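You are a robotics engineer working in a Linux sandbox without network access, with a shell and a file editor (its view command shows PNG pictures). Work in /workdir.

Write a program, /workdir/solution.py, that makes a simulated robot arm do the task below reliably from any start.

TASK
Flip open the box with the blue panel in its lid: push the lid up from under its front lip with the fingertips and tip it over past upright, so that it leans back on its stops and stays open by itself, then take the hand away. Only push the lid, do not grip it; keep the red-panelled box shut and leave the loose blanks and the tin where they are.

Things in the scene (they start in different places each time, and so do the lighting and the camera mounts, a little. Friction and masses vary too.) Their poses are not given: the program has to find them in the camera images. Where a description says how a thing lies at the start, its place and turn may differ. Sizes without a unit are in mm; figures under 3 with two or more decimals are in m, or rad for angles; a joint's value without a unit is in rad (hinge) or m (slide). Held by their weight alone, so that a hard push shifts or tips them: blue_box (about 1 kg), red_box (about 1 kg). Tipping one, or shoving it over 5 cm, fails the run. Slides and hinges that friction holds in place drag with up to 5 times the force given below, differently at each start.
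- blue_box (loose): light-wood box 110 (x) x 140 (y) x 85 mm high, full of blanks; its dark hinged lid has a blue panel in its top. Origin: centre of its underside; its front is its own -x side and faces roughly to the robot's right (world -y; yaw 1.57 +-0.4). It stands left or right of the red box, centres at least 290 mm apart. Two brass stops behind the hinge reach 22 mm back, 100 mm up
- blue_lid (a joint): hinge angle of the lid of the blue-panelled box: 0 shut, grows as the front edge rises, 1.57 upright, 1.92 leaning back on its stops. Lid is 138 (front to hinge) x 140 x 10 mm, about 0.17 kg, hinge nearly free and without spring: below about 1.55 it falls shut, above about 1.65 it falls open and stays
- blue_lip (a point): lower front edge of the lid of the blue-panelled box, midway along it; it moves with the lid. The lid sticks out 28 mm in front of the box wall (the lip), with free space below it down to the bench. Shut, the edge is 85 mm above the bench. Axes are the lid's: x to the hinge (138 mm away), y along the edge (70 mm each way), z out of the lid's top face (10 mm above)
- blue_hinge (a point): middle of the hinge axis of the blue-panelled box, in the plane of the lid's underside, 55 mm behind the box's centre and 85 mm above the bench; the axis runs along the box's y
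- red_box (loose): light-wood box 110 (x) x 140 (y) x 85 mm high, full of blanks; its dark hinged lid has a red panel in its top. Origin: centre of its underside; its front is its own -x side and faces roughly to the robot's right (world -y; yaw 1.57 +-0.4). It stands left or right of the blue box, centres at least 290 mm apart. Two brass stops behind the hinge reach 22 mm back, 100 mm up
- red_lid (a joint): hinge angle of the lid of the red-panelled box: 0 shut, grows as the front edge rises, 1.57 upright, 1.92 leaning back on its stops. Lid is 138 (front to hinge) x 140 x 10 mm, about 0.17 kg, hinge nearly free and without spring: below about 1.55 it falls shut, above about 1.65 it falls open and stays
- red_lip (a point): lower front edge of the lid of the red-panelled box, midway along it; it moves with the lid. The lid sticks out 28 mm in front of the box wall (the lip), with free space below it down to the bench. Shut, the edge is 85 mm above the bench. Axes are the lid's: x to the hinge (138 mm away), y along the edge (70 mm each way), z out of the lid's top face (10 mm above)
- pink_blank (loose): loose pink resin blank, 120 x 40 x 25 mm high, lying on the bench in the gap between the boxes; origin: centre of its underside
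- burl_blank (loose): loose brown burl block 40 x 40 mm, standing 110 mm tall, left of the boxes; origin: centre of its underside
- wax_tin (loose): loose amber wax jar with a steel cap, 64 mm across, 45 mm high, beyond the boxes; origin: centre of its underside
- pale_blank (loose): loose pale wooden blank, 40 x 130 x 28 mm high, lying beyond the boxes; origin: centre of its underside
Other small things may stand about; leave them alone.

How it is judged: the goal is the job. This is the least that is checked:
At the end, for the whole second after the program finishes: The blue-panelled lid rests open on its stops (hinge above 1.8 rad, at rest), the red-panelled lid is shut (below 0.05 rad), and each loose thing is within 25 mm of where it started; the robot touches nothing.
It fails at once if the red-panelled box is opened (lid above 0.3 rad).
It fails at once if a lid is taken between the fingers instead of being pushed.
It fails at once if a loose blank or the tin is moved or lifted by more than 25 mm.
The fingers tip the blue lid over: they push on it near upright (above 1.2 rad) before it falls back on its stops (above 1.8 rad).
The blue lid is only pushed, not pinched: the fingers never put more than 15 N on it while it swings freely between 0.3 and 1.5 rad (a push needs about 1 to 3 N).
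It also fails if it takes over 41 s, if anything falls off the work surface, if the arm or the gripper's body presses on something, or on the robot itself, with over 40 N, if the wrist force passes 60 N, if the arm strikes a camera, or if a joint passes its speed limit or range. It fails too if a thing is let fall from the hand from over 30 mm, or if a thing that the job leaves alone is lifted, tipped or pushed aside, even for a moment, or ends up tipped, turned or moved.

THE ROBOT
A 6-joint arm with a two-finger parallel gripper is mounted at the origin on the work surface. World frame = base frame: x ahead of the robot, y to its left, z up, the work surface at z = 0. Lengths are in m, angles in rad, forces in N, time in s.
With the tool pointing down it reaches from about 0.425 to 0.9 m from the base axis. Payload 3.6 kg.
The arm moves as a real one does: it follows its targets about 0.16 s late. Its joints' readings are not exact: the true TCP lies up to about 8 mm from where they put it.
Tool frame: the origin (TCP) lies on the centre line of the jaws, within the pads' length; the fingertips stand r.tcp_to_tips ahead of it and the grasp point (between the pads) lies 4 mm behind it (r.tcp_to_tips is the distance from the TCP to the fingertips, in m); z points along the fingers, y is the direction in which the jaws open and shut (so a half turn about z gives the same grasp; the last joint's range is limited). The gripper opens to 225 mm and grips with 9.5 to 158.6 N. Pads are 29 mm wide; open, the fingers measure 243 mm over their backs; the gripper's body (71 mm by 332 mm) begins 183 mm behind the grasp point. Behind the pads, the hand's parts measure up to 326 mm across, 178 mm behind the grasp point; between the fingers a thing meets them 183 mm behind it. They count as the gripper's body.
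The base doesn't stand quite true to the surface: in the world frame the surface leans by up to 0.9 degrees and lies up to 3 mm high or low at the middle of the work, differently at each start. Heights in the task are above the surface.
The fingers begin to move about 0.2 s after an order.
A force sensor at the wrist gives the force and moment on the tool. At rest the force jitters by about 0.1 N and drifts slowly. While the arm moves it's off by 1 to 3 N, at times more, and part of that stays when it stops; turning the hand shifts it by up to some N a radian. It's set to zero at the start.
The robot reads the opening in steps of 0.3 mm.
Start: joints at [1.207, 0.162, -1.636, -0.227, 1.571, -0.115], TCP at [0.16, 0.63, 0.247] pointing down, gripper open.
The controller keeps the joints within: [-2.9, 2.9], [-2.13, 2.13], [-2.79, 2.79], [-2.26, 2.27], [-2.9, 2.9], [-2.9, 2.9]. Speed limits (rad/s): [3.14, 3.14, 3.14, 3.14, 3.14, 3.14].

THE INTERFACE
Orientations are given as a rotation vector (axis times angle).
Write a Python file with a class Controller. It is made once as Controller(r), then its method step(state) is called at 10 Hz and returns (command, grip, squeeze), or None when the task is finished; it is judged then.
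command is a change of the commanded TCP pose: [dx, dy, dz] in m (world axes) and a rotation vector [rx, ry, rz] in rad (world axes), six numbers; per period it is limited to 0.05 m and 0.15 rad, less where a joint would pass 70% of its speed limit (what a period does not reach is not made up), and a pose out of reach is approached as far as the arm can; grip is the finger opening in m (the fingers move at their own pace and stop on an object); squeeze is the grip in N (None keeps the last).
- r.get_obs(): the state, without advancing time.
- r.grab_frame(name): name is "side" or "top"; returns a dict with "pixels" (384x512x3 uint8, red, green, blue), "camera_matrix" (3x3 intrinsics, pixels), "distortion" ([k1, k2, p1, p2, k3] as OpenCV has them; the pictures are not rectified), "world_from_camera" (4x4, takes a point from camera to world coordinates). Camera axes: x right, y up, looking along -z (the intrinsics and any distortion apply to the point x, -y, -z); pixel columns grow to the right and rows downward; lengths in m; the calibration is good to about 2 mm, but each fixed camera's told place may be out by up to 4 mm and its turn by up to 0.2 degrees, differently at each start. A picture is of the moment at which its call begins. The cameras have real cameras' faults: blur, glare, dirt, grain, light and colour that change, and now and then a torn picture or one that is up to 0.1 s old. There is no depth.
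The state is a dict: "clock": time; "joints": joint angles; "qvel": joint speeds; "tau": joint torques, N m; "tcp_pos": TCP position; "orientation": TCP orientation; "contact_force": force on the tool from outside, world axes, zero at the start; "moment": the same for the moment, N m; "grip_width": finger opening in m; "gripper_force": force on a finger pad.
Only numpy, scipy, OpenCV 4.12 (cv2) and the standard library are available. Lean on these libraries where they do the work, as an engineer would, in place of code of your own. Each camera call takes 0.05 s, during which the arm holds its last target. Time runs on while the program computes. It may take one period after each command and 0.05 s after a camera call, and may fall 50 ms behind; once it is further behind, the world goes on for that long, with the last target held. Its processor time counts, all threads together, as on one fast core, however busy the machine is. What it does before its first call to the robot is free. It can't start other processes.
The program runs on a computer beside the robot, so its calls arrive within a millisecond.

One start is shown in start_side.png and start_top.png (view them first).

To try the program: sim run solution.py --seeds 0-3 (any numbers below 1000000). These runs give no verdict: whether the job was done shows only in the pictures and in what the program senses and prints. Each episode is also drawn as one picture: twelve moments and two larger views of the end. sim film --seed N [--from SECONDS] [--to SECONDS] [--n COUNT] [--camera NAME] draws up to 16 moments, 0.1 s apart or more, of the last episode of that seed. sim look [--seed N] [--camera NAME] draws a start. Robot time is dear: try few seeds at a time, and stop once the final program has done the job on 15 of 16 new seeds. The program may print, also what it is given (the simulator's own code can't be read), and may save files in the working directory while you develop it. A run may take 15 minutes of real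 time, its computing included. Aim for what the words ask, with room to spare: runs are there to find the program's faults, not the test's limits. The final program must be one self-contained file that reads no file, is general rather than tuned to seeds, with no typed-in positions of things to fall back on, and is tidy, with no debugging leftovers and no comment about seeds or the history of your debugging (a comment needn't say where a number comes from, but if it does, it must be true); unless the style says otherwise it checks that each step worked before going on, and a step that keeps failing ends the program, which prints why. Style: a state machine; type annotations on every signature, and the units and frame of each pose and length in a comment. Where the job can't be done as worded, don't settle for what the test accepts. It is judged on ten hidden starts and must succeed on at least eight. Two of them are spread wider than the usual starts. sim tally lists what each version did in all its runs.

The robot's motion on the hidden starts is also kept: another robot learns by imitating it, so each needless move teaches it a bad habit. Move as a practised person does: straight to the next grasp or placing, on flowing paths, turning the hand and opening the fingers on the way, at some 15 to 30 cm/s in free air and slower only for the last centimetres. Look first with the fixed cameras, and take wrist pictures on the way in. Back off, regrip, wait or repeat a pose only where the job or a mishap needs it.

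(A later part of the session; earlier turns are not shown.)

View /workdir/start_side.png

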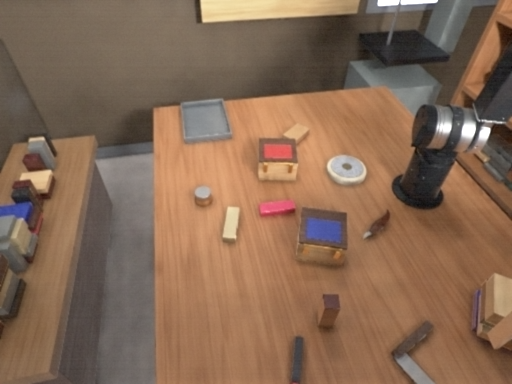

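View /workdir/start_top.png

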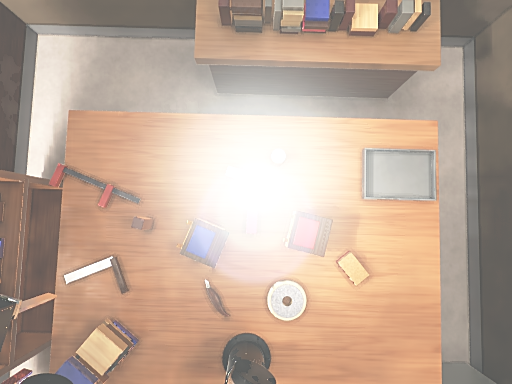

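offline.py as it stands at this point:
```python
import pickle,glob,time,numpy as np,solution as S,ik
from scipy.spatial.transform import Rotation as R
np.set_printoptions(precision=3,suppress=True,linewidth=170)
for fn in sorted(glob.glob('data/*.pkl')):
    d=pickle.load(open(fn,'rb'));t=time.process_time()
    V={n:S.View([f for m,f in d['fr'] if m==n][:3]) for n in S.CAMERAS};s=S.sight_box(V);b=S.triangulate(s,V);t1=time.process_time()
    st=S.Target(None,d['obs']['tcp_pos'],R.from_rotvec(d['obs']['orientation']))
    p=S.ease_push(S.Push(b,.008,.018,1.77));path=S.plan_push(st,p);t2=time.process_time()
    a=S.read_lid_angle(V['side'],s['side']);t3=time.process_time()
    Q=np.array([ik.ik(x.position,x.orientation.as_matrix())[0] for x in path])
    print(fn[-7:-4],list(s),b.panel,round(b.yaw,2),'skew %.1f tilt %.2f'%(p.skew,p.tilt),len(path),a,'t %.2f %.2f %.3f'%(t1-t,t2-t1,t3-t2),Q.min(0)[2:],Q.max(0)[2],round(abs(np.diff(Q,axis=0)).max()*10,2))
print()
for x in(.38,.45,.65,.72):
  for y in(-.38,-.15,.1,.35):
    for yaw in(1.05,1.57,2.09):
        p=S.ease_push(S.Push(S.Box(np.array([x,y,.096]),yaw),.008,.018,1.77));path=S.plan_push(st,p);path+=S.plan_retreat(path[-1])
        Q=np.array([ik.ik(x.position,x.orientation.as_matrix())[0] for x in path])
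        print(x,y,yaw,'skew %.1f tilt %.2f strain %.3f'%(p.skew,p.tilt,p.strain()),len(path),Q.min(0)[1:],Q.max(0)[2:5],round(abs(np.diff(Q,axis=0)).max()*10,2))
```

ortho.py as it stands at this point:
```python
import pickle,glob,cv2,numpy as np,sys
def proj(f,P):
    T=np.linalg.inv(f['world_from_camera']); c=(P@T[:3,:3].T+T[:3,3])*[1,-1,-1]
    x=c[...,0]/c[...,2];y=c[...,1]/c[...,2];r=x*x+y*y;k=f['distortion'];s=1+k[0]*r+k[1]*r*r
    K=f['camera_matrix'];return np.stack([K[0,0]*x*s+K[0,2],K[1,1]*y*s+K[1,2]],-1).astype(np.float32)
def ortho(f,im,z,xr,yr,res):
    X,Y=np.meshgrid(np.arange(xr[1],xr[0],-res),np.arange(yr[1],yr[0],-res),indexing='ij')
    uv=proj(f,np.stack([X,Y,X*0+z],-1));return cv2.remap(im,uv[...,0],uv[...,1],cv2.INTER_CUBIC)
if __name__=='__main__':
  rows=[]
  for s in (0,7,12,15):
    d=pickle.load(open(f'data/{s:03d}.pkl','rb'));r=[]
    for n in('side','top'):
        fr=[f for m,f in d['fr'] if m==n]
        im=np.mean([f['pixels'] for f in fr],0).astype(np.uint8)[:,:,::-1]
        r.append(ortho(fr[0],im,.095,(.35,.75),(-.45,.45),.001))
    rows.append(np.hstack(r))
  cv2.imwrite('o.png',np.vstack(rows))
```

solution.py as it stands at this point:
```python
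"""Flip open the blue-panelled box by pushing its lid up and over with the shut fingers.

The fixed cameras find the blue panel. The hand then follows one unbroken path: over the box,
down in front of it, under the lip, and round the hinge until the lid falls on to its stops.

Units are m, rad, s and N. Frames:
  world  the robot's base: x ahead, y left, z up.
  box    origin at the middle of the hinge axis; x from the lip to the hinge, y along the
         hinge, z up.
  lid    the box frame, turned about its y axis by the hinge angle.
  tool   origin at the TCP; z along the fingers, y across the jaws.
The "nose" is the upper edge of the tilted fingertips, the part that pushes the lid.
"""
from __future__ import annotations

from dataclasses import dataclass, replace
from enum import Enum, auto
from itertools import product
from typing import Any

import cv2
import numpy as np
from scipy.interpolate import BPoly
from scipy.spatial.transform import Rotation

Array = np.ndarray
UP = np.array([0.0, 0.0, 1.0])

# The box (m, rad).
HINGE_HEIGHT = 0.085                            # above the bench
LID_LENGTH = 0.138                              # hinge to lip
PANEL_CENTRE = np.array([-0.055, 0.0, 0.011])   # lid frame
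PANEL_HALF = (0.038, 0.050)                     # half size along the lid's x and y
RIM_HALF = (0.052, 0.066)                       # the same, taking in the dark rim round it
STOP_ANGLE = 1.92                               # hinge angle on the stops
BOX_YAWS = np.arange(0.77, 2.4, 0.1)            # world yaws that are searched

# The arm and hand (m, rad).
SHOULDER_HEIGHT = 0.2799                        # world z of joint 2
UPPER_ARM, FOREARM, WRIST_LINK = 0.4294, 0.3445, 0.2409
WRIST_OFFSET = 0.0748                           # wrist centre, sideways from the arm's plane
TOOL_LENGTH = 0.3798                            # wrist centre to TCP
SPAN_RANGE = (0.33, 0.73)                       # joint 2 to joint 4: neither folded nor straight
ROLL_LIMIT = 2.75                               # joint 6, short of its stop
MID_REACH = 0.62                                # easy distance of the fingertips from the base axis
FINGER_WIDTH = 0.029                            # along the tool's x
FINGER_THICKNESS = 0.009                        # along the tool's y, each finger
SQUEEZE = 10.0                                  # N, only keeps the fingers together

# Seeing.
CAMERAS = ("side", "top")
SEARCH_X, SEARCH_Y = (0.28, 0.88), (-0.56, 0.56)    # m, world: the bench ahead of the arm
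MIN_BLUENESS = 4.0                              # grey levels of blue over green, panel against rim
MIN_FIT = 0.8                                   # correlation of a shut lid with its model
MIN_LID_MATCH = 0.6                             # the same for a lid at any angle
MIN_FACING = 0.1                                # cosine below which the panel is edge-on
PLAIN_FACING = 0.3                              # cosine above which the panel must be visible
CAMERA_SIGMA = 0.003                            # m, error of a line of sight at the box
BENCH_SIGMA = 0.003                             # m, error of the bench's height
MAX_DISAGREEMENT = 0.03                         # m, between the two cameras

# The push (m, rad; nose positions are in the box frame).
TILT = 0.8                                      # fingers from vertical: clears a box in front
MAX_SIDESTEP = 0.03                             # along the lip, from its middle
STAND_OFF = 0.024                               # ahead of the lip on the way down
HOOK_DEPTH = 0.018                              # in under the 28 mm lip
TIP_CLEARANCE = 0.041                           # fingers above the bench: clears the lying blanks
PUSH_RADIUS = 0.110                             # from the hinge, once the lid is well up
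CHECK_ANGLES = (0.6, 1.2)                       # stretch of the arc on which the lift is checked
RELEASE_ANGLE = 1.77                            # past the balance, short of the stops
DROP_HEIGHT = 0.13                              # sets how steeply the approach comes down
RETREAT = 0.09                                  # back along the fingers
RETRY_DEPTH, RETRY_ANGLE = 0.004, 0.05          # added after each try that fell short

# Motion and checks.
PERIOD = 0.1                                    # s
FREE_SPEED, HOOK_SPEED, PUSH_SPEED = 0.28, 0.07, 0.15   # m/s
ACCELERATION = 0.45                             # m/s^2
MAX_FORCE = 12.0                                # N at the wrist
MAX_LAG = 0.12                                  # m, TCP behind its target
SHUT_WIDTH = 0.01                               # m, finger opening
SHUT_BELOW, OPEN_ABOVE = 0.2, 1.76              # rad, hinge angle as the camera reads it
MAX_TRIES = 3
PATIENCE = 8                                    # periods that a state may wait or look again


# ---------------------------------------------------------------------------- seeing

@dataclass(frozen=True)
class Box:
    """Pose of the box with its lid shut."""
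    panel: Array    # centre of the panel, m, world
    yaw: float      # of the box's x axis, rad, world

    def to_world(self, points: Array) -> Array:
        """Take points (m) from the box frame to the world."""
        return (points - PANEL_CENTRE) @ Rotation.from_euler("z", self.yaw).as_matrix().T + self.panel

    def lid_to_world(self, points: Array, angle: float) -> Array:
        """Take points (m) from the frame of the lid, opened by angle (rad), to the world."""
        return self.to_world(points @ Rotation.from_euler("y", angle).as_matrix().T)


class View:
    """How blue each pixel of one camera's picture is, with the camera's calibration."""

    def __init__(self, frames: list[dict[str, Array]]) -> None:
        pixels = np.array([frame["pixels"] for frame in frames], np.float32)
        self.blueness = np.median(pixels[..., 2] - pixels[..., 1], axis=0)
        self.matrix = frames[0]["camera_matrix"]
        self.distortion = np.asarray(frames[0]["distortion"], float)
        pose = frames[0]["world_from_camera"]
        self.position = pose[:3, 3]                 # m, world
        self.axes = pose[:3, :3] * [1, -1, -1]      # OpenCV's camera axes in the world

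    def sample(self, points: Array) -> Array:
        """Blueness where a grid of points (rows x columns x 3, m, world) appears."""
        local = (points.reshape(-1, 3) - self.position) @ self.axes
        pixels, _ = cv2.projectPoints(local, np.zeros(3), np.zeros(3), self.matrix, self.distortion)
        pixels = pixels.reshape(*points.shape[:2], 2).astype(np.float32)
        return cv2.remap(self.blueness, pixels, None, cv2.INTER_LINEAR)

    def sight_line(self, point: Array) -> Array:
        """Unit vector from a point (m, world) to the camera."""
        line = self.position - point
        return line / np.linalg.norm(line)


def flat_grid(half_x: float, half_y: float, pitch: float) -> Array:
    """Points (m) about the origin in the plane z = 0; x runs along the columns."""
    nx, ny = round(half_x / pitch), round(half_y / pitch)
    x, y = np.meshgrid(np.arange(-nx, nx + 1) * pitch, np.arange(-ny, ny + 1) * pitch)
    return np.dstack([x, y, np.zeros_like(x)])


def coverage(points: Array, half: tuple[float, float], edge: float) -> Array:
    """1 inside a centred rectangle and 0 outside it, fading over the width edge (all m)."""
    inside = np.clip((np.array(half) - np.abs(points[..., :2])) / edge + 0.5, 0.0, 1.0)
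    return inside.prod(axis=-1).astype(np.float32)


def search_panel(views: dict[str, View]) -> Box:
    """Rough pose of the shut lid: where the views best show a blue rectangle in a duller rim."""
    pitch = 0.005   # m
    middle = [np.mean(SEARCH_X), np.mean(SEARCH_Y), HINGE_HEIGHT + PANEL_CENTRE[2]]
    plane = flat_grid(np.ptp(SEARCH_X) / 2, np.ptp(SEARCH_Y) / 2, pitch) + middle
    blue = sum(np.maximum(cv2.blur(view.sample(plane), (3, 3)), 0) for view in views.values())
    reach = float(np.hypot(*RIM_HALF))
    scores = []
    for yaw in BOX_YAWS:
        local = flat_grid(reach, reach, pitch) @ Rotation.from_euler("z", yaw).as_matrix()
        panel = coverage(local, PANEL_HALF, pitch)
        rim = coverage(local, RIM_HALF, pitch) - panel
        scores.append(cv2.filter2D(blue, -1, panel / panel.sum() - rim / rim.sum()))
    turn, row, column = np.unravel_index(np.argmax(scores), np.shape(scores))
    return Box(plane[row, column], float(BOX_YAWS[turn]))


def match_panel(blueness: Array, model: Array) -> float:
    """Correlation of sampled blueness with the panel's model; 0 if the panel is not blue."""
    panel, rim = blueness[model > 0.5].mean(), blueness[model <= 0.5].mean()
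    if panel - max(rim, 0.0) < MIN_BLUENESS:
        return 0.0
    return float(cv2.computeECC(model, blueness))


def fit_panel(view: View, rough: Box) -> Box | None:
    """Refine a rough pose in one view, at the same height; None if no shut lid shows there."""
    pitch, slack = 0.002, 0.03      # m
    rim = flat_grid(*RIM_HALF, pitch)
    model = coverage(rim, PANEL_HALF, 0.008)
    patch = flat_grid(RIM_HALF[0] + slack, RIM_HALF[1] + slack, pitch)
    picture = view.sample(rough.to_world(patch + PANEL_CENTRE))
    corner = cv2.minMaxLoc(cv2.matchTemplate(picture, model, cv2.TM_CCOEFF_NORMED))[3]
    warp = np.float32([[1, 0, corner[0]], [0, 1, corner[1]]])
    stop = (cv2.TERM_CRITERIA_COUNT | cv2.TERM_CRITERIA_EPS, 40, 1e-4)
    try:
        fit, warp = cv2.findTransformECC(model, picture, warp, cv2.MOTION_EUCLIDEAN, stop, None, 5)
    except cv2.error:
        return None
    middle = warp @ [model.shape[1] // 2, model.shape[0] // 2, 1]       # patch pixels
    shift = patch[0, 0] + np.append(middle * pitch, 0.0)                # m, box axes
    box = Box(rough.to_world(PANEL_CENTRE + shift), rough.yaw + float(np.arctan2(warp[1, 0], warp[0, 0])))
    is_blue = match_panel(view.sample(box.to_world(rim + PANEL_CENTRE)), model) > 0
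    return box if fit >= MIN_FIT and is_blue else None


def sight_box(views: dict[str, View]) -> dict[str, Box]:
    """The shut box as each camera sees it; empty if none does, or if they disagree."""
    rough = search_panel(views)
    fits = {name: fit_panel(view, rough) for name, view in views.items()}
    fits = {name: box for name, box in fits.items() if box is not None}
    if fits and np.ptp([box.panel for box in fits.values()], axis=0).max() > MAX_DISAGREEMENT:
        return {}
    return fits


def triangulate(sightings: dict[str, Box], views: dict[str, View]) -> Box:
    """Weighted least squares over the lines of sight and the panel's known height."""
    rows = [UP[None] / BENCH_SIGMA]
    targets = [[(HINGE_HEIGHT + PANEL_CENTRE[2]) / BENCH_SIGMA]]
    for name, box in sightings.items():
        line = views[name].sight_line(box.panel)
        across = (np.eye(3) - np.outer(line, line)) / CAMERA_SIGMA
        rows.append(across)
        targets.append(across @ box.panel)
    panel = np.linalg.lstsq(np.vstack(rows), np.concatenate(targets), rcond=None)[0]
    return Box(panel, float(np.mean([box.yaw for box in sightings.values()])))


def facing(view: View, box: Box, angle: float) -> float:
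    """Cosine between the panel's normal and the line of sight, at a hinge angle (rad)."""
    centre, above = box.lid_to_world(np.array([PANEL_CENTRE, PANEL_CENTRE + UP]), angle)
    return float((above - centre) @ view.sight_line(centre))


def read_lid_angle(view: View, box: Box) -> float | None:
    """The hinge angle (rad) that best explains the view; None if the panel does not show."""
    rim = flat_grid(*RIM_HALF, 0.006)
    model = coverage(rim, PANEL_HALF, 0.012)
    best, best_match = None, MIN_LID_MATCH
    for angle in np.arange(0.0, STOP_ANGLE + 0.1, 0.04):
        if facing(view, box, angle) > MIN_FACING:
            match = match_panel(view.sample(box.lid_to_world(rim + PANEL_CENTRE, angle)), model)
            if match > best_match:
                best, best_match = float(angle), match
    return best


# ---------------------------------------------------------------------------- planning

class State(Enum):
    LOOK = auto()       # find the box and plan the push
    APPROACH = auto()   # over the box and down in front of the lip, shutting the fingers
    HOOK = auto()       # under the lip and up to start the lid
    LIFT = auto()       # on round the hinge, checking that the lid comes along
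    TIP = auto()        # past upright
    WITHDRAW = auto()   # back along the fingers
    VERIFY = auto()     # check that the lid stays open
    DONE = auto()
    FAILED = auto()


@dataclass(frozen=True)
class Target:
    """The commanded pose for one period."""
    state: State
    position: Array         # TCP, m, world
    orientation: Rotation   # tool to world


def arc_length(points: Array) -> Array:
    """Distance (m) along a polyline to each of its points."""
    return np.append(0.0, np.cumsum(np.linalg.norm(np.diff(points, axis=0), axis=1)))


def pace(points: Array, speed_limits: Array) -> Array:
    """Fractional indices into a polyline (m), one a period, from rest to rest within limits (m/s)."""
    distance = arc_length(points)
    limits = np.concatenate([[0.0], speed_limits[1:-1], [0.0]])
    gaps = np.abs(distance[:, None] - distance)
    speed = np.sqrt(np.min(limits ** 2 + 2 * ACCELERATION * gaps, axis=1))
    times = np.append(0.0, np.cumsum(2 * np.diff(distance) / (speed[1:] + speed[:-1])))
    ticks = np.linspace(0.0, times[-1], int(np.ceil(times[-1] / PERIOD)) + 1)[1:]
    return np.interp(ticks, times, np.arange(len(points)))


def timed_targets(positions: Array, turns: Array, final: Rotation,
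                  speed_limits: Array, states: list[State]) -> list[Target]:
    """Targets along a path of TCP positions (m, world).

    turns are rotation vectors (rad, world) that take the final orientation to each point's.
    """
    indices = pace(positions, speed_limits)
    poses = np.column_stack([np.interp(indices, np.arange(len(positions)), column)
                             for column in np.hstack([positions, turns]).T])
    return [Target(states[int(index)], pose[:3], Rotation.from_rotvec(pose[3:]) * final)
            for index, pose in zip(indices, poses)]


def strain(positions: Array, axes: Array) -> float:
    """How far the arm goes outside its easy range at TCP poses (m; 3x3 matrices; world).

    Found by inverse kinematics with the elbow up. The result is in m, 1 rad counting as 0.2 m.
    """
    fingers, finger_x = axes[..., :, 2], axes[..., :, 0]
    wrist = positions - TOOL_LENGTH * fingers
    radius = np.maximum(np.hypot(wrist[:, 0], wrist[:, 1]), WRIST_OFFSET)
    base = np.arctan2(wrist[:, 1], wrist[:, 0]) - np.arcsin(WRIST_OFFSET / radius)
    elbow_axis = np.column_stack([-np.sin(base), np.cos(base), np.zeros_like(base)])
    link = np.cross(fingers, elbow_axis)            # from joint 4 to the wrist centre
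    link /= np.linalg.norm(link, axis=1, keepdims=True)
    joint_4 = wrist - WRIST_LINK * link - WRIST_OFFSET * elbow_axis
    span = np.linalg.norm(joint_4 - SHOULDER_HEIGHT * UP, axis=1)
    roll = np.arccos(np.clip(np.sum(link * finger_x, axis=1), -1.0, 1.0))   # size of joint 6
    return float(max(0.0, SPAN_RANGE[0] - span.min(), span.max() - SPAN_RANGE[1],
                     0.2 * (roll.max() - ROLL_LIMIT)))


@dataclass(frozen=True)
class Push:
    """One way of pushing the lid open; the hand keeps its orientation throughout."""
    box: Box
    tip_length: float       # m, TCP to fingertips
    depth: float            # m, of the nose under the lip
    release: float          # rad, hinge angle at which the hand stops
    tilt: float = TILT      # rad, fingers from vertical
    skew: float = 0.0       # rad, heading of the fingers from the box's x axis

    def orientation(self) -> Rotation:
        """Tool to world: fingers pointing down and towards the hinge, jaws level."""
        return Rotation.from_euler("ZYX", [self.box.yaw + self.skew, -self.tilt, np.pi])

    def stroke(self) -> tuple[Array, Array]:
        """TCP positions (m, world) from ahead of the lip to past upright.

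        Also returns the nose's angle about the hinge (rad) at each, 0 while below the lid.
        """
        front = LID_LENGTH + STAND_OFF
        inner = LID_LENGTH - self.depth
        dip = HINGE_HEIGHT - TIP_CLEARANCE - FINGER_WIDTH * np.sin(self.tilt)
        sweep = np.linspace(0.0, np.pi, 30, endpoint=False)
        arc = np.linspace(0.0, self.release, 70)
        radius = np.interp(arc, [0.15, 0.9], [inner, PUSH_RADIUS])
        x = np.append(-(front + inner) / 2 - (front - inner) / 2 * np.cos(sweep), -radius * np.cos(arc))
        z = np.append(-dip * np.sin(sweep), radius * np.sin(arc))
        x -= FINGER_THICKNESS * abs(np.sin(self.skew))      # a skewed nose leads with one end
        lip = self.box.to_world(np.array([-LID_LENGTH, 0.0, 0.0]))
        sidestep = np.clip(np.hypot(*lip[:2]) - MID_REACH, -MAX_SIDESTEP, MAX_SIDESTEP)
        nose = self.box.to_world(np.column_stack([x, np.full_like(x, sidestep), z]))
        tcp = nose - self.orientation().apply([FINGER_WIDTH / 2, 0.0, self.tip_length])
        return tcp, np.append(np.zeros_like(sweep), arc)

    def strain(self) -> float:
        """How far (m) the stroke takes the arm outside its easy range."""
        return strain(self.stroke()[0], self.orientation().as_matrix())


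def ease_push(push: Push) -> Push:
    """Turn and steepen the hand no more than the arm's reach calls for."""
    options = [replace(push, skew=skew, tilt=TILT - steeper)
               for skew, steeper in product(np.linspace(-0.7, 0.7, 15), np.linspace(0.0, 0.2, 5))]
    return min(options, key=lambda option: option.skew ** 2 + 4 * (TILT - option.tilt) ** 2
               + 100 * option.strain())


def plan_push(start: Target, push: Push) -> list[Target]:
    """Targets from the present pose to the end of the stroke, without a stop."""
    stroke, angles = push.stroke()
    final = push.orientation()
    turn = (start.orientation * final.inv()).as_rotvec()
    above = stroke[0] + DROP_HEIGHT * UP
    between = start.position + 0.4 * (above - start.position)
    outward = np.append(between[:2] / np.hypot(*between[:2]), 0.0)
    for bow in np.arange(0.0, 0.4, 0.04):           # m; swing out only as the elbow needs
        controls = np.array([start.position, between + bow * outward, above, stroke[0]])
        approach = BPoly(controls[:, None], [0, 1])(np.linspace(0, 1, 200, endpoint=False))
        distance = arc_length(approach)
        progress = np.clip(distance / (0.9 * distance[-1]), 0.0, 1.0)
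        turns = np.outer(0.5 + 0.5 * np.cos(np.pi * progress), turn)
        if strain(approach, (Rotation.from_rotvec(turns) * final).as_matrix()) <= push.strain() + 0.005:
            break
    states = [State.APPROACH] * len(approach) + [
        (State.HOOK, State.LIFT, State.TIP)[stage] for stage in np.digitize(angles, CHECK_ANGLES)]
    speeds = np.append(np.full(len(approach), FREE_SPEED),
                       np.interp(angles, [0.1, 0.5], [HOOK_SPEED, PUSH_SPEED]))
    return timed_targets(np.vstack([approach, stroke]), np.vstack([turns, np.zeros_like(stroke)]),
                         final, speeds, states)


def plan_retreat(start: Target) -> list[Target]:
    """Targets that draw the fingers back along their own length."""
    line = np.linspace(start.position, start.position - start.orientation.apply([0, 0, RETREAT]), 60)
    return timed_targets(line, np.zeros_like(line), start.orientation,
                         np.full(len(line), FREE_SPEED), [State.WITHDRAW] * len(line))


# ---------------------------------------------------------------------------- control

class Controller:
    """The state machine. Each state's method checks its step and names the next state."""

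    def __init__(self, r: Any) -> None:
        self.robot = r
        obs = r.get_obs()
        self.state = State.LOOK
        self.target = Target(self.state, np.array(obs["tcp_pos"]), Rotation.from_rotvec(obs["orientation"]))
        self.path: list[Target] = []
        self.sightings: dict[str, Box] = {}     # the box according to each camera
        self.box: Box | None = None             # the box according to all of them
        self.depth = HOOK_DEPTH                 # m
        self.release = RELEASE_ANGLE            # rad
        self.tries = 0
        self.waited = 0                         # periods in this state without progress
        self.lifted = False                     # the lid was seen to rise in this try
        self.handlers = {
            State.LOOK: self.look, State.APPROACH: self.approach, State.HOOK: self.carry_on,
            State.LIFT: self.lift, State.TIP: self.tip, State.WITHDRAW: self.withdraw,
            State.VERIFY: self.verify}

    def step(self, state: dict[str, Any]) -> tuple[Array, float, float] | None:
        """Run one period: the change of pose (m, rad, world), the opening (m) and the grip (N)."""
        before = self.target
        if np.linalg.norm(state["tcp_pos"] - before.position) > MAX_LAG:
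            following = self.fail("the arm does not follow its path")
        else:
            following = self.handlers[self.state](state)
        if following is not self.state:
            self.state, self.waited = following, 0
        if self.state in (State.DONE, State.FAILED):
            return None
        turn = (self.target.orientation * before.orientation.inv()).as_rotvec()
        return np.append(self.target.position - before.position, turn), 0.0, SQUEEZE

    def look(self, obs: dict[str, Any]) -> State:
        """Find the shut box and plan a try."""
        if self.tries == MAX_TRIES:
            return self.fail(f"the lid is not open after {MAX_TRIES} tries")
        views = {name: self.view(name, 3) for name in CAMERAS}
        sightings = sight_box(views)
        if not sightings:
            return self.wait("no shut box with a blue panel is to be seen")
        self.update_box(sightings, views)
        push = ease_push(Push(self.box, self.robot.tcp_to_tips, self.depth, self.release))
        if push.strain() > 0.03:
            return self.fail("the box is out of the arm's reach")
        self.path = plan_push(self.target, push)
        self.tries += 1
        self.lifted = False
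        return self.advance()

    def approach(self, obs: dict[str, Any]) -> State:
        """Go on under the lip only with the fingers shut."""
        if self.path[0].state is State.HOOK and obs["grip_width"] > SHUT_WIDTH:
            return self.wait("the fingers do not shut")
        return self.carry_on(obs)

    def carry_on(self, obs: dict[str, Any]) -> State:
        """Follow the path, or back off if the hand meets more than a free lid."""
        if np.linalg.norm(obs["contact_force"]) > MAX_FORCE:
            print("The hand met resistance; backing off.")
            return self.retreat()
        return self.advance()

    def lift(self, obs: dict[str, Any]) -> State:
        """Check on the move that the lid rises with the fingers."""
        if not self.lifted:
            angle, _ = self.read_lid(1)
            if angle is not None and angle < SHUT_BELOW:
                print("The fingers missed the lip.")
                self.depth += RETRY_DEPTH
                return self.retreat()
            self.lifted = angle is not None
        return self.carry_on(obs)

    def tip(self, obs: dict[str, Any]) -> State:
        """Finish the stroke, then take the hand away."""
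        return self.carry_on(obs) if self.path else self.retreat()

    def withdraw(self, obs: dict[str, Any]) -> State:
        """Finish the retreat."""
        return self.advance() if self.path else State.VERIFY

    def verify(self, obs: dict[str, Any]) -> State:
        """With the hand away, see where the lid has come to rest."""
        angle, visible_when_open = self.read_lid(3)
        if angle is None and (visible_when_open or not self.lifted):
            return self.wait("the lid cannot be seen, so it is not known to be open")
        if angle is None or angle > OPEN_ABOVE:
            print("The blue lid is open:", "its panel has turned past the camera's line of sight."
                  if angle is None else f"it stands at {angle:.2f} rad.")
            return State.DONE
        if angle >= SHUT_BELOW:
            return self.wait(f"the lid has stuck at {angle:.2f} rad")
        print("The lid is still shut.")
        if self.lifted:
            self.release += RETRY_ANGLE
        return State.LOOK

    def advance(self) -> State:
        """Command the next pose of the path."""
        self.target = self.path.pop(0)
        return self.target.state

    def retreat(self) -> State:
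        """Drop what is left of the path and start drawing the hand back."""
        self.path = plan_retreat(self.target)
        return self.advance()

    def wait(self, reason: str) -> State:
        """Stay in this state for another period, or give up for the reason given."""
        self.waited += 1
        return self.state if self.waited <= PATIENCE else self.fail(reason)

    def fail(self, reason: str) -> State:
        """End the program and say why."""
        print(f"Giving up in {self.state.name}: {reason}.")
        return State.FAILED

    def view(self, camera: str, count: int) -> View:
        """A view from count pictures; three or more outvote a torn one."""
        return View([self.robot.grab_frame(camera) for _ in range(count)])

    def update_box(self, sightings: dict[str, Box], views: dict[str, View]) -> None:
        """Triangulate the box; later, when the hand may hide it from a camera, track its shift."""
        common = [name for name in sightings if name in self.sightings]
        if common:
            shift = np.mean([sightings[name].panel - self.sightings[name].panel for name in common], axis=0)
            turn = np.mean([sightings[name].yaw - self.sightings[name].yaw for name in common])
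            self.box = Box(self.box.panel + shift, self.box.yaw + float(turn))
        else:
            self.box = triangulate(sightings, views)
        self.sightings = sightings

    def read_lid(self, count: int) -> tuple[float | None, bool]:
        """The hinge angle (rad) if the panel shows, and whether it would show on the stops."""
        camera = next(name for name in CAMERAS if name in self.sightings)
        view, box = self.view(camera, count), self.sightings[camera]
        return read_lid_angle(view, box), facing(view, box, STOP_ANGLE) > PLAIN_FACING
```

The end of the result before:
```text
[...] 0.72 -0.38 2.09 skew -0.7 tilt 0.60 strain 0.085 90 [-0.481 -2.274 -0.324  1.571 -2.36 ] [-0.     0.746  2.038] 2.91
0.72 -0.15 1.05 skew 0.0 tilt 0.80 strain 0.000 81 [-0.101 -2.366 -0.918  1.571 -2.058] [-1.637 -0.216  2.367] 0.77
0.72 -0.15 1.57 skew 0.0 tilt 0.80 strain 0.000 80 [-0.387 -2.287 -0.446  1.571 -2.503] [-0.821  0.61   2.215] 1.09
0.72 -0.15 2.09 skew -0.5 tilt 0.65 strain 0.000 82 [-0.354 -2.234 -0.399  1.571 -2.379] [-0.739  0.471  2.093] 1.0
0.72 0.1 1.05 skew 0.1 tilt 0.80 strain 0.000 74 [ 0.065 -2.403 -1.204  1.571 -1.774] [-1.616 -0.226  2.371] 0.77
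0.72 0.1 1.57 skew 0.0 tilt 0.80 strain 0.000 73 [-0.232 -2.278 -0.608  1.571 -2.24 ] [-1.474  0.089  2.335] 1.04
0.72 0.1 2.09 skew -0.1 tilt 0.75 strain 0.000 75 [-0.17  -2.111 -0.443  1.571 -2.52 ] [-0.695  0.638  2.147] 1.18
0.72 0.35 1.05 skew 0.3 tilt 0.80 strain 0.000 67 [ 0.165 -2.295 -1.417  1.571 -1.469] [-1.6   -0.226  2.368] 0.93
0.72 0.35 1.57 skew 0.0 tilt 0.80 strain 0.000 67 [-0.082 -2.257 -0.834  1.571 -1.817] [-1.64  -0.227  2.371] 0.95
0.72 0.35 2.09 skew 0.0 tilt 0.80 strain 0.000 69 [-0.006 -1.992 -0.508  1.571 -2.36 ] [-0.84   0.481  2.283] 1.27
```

```bash
cd /workdir; python3 - <<'E'
s=open('solution.py').read()
a=s.index('def plan_push');b=s.index('    states = [State.APPROACH]')
s=s[:a]+'''def plan_approach(start: Target, end: Array, final: Rotation) -> tuple[Array, Array]:
    """A curve that comes down on to end (TCP, m, world), turning the hand on the way.

    It bows away from the base only as far as eases the elbow. Returns the positions (m, world)
    and the rotation vectors (rad, world) that take the final orientation to each point's.
    """
    turn = (start.orientation * final.inv()).as_rotvec()
    above = end + DROP_HEIGHT * UP
    between = start.position + 0.4 * (above - start.position)
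    outward = np.append(between[:2] / np.hypot(*between[:2]), 0.0)
    options = []
    for bow in np.arange(0.0, 0.4, 0.04):   # m
        controls = np.array([start.position, between + bow * outward, above, end])
        curve = BPoly(controls[:, None], [0, 1])(np.linspace(0, 1, 200, endpoint=False))
        distance = arc_length(curve)
        progress = np.clip(distance / (0.9 * distance[-1]), 0.0, 1.0)
        turns = np.outer(0.5 + 0.5 * np.cos(np.pi * progress), turn)
        cost = distance[-1] + 5 * strain(curve, (Rotation.from_rotvec(turns) * final).as_matrix())
        options.append((cost, curve, turns))
    return min(options, key=lambda option: option[0])[1:]


def plan_push(start: Target, push: Push) -> list[Target]:
    """Targets from the present pose to the end of the stroke, without a stop."""
    stroke, angles = push.stroke()
    final = push.orientation()
    approach, turns = plan_approach(start, stroke[0], final)
'''+s[b:]
s=s.replace('''    Found by inverse kinematics with the elbow up. The result is in m, 1 rad counting as 0.2 m.
''','''    Found by inverse kinematics with the elbow up. The result is in m of overstretch; folding
    the elbow and rolling the wrist are scaled so that MAX_STRAIN is near the limit of each.
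''')
s=s.replace('''max(0.0, SPAN_RANGE[0] - span.min(), span.max() - SPAN_RANGE[1],
                     0.2 * (roll.max() - ROLL_LIMIT))''','''max(0.0, span.max() - SPAN_RANGE[1], 0.3 * (SPAN_RANGE[0] - span.min()),
                     0.25 * (roll.max() - ROLL_LIMIT))''')
s=s.replace('push.strain() > 0.03','push.strain() > MAX_STRAIN').replace('MID_REACH = 0.62 ','MAX_STRAIN = 0.03                               # the most that a push may exceed these by\nMID_REACH = 0.62 ')
s=s.replace('np.linspace(-0.7, 0.7, 15)','np.linspace(-0.8, 0.8, 17)').replace('+ 100 * option','+ 150 * option')
open('solution.py','w').write(s)
E
python3 offline.py | cut -c1-150 | awk 'NR<18 || /strain 0.0(0[1-9]|[1-9])/'
cat > devtail.py <<'E'

import pickle,os
_C=Controller
class _R:
    def __init__(s,r,fr): s.r=r;s.fr=fr;s.tcp_to_tips=r.tcp_to_tips
    def get_obs(s): return s.r.get_obs()
    def grab_frame(s,n):
        f=s.r.grab_frame(n);s.fr.append((s.c.state.name,n,f));return f
class Controller(_C):
    def __init__(s,r):
        s.fr=[];s.log=[];w=_R(r,s.fr);w.c=s;s.raw=r;super().__init__(w)
    def read_lid(s,n):
        a=super().read_lid(n);print('  read',s.state.name,a);return a
    def step(s,st):
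        p=s.state;o=super().step(st);s.log.append((p.name,st,s.target.position))
        if p is not s.state: print(f"  {st['clock']:.2f} {s.state.name} F={st['contact_force'].round(1)}")
        if o is None:
            s.fr.append(('END','top',s.raw.grab_frame('top')))
            print('  box',s.box.panel.round(3),round(s.box.yaw,2),list(s.sightings))
            os.makedirs('logs',exist_ok=True)
            pickle.dump(dict(log=s.log,fr=s.fr,box=(s.box.panel,s.box.yaw),sight={k:(b.panel,b.yaw) for k,b in s.sightings.items()}),open(f'logs/{len(os.listdir("logs")):03d}.pkl','wb'))
        return o
E
cat solution.py devtail.py > dev.py; sim run dev.py --seeds 4-5
```

```text
000 ['side', 'top'] [0.528 0.058 0.097] 1.19 skew 0.1 tilt 0.80 62 0.0 t 0.32 0.05 0.034 [-2.524 -0.649  1.571 -2.24 ] -1.6414534835099097 1.24
001 ['side', 'top'] [0.619 0.271 0.096] 1.23 skew 0.3 tilt 0.80 58 0.0 t 0.28 0.05 0.032 [-2.318 -0.901  1.571 -1.987] -1.6345369230107705 1.03
002 ['side', 'top'] [ 0.602 -0.293  0.095] 1.63 skew -0.1 tilt 0.75 75 0.0 t 0.28 0.05 0.034 [-2.285 -0.414  1.571 -2.631] -0.7324487300046866 1.07
003 ['side', 'top'] [0.45  0.24  0.095] 1.25 skew 0.5 tilt 0.80 56 0.0 t 0.29 0.05 0.033 [-2.393 -0.653  1.571 -2.382] -1.638782477333052 1.59
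004 ['side', 'top'] [ 0.526 -0.308  0.097] 1.94 skew -0.3 tilt 0.70 75 0.0 t 0.30 0.05 0.033 [-2.287 -0.357  1.571 -2.721] -0.731784449097015 1.17
005 ['side', 'top'] [0.499 0.13  0.096] 1.47 skew 0.0 tilt 0.80 61 0.0 t 0.28 0.05 0.033 [-2.433 -0.724  1.571 -2.275] -1.638516773926795 1.21
006 ['side', 'top'] [ 0.546 -0.343  0.094] 1.4 skew 0.0 tilt 0.80 76 0.0 t 0.28 0.05 0.034 [-2.315 -0.47   1.571 -2.667] -0.8717585625948144 1.04
007 ['side', 'top'] [ 0.519 -0.244  0.095] 1.35 skew 0.0 tilt 0.80 72 0.0 t 0.27 0.05 0.033 [-2.37  -0.485  1.571 -2.57 ] -1.2748926046905065 1.11
008 ['side', 'top'] [0.435 0.166 0.097] 1.8 skew 0.0 tilt 0.80 59 0.0 t 0.28 0.05 0.032 [-2.291 -0.605  1.571 -2.472] -1.6380347167922247 1.44
009 ['side', 'top'] [ 0.536 -0.149  0.095] 1.81 skew 0.0 tilt 0.80 69 0.0 t 0.28 0.05 0.033 [-2.289 -0.395  1.571 -2.729] -0.9487615470541916 1.34
010 ['side', 'top'] [0.61  0.082 0.095] 1.29 skew 0.0 tilt 0.80 64 0.0 t 0.28 0.05 0.033 [-2.41  -0.849  1.571 -2.077] -1.6377939936712846 0.9
011 ['side', 'top'] [0.494 0.11  0.095] 1.2 skew 0.3 tilt 0.80 60 0.0 t 0.28 0.05 0.034 [-2.461 -0.644  1.571 -2.375] -1.6401396964184158 1.38
012 ['side', 'top'] [ 0.565 -0.171  0.097] 1.31 skew 0.0 tilt 0.80 71 0.0 t 0.28 0.05 0.034 [-2.358 -0.586  1.571 -2.448] -1.487811263622068 0.99
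013 ['side', 'top'] [ 0.511 -0.121  0.097] 1.39 skew 0.0 tilt 0.80 69 0.0 t 0.28 0.05 0.033 [-2.383 -0.553  1.571 -2.507] -1.6101376721086025 1.13
014 ['side', 'top'] [ 0.656 -0.147  0.097] 1.86 skew -0.1 tilt 0.75 71 0.04 t 0.28 0.05 0.033 [-2.268 -0.379  1.571 -2.629] -0.7111123038425587 1.21
015 ['side', 'top'] [0.5   0.236 0.096] 1.21 skew 0.4 tilt 0.80 57 0.0 t 0.28 0.05 0.033 [-2.424 -0.73   1.571 -2.235] -1.638625395336782 1.38

0.38 0.35 1.05 skew 0.8 tilt 0.80 strain 0.020 60 [-0.392 -2.481 -0.683  1.571 -2.29 ] [-1.639 -0.052  2.351] 1.97
0.45 0.35 1.05 skew 0.8 tilt 0.80 strain 0.003 61 [-0.218 -2.368 -0.71   1.571 -2.247] [-1.637 -0.049  2.349] 1.72
0.65 -0.38 2.09 skew -0.8 tilt 0.60 strain 0.019 89 [-0.576 -2.32  -0.317  1.571 -2.349] [-0.499  0.489  2.047] 1.26
0.72 -0.38 2.09 skew -0.8 tilt 0.60 strain 0.060 90 [-0.495 -2.29  -0.33   1.571 -2.277] [-0.     0.684  2.069] 3.68
seed 4: ran (10.8 s, 0.15 s of it while the program computed)
  peaks (forces smoothed over 0.04 s; joint_speed as a share of its limit): {'wrist_N': 3.75, 'joint_speed': 0.33}
  printed:
      0.00 APPROACH F=[0. 0. 0.]
      3.45 HOOK F=[ 0.7 -1.8 -1.8]
      5.15 LIFT F=[-0.9 -2.9 -0.6]
      read LIFT (0.64, False)
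      5.70 TIP F=[-0.4 -2.5 -0.5]
      6.30 WITHDRAW F=[0.3 0.8 0.3]
      7.20 VERIFY F=[ 0.2 -0.8  0.7]
      read VERIFY (1.68, False)
      read VERIFY (1.68, False)
      read VERIFY (1.68, False)
      read VERIFY (1.68, False)
      read VERIFY (1.72, False)
      read VERIFY (1.72, False)
      read VERIFY (1.72, False)
      read VERIFY (1.68, False)
      read VERIFY (1.72, False)
    Giving up in VERIFY: the lid has stuck at 1.72 rad.
      9.30 FAILED F=[ 0.2  0.  -0.2]
      box [0.619 0.271 0.096] 1.24 ['side', 'top']
seed 5: ran (10.6 s, 0.15 s of it while the program computed)
  peaks (forces smoothed over 0.04 s; joint_speed as a share of its limit): {'wrist_N': 3.68, 'joint_speed': 0.33}
  printed:
      0.00 APPROACH F=[0. 0. 0.]
      5.25 HOOK F=[ 0.2 -3.   0.6]
      6.95 LIFT F=[-1.6 -4.1 -0.9]
      read LIFT (0.4, True)
      7.50 TIP F=[ 1.3 -2.9  1. ]
      8.10 WITHDRAW F=[0.3 0.8 0.2]
      9.00 VERIFY F=[-0.4 -1.8  1.2]
      read VERIFY (1.92, True)
    The blue lid is open: it stands at 1.92 rad.
      9.10 DONE F=[-0.6 -1.3  1.3]
      box [ 0.546 -0.343  0.094] 1.4 ['side', 'top']
seed 4 drawn, picture: /workdir/pics/film_20_4.png
seed 5 drawn, picture: /workdir/pics/film_20_5.png
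2 run
```

View /workdir/pics/film_20_4.png

```bash
cd /workdir; cat > show.py <<'E'
import pickle,sys,cv2,numpy as np,solution as S
from ortho import proj
rows=[]
for k in sys.argv[1:]:
    d=pickle.load(open(f'logs/{int(k):03d}.pkl','rb'));r=[]
    pick=[next(x for x in d['fr'] if x[0]==n) for n in('LOOK','LIFT','VERIFY','END')]
    for st,n,f in pick:
        b=S.Box(*d['sight'].get(n,d['box']));c=proj(f,b.to_world(np.array([[-.04,0,.03]])))[0].astype(int);x0,y0=c-50
        im=cv2.resize(f['pixels'][y0:y0+100,x0:x0+100,::-1],None,fx=4,fy=4,interpolation=cv2.INTER_CUBIC)
        if st in('VERIFY','END'):
          for ang,col in((1.92,(0,255,0)),(1.6,(0,0,255))):
            P=b.lid_to_world(np.array([[0,-.07,.01],[-.138,-.07,.01],[-.138,.07,.01],[0,.07,.01]]),ang)
            cv2.polylines(im,[((proj(f,P)-[x0,y0]+.5)*4).astype(np.int32)],True,col,1)
        r.append(im)
    rows.append(np.hstack(r))
cv2.imwrite('o.png',np.vstack(rows))
E
python3 show.py 0 1
```

View /workdir/o.png

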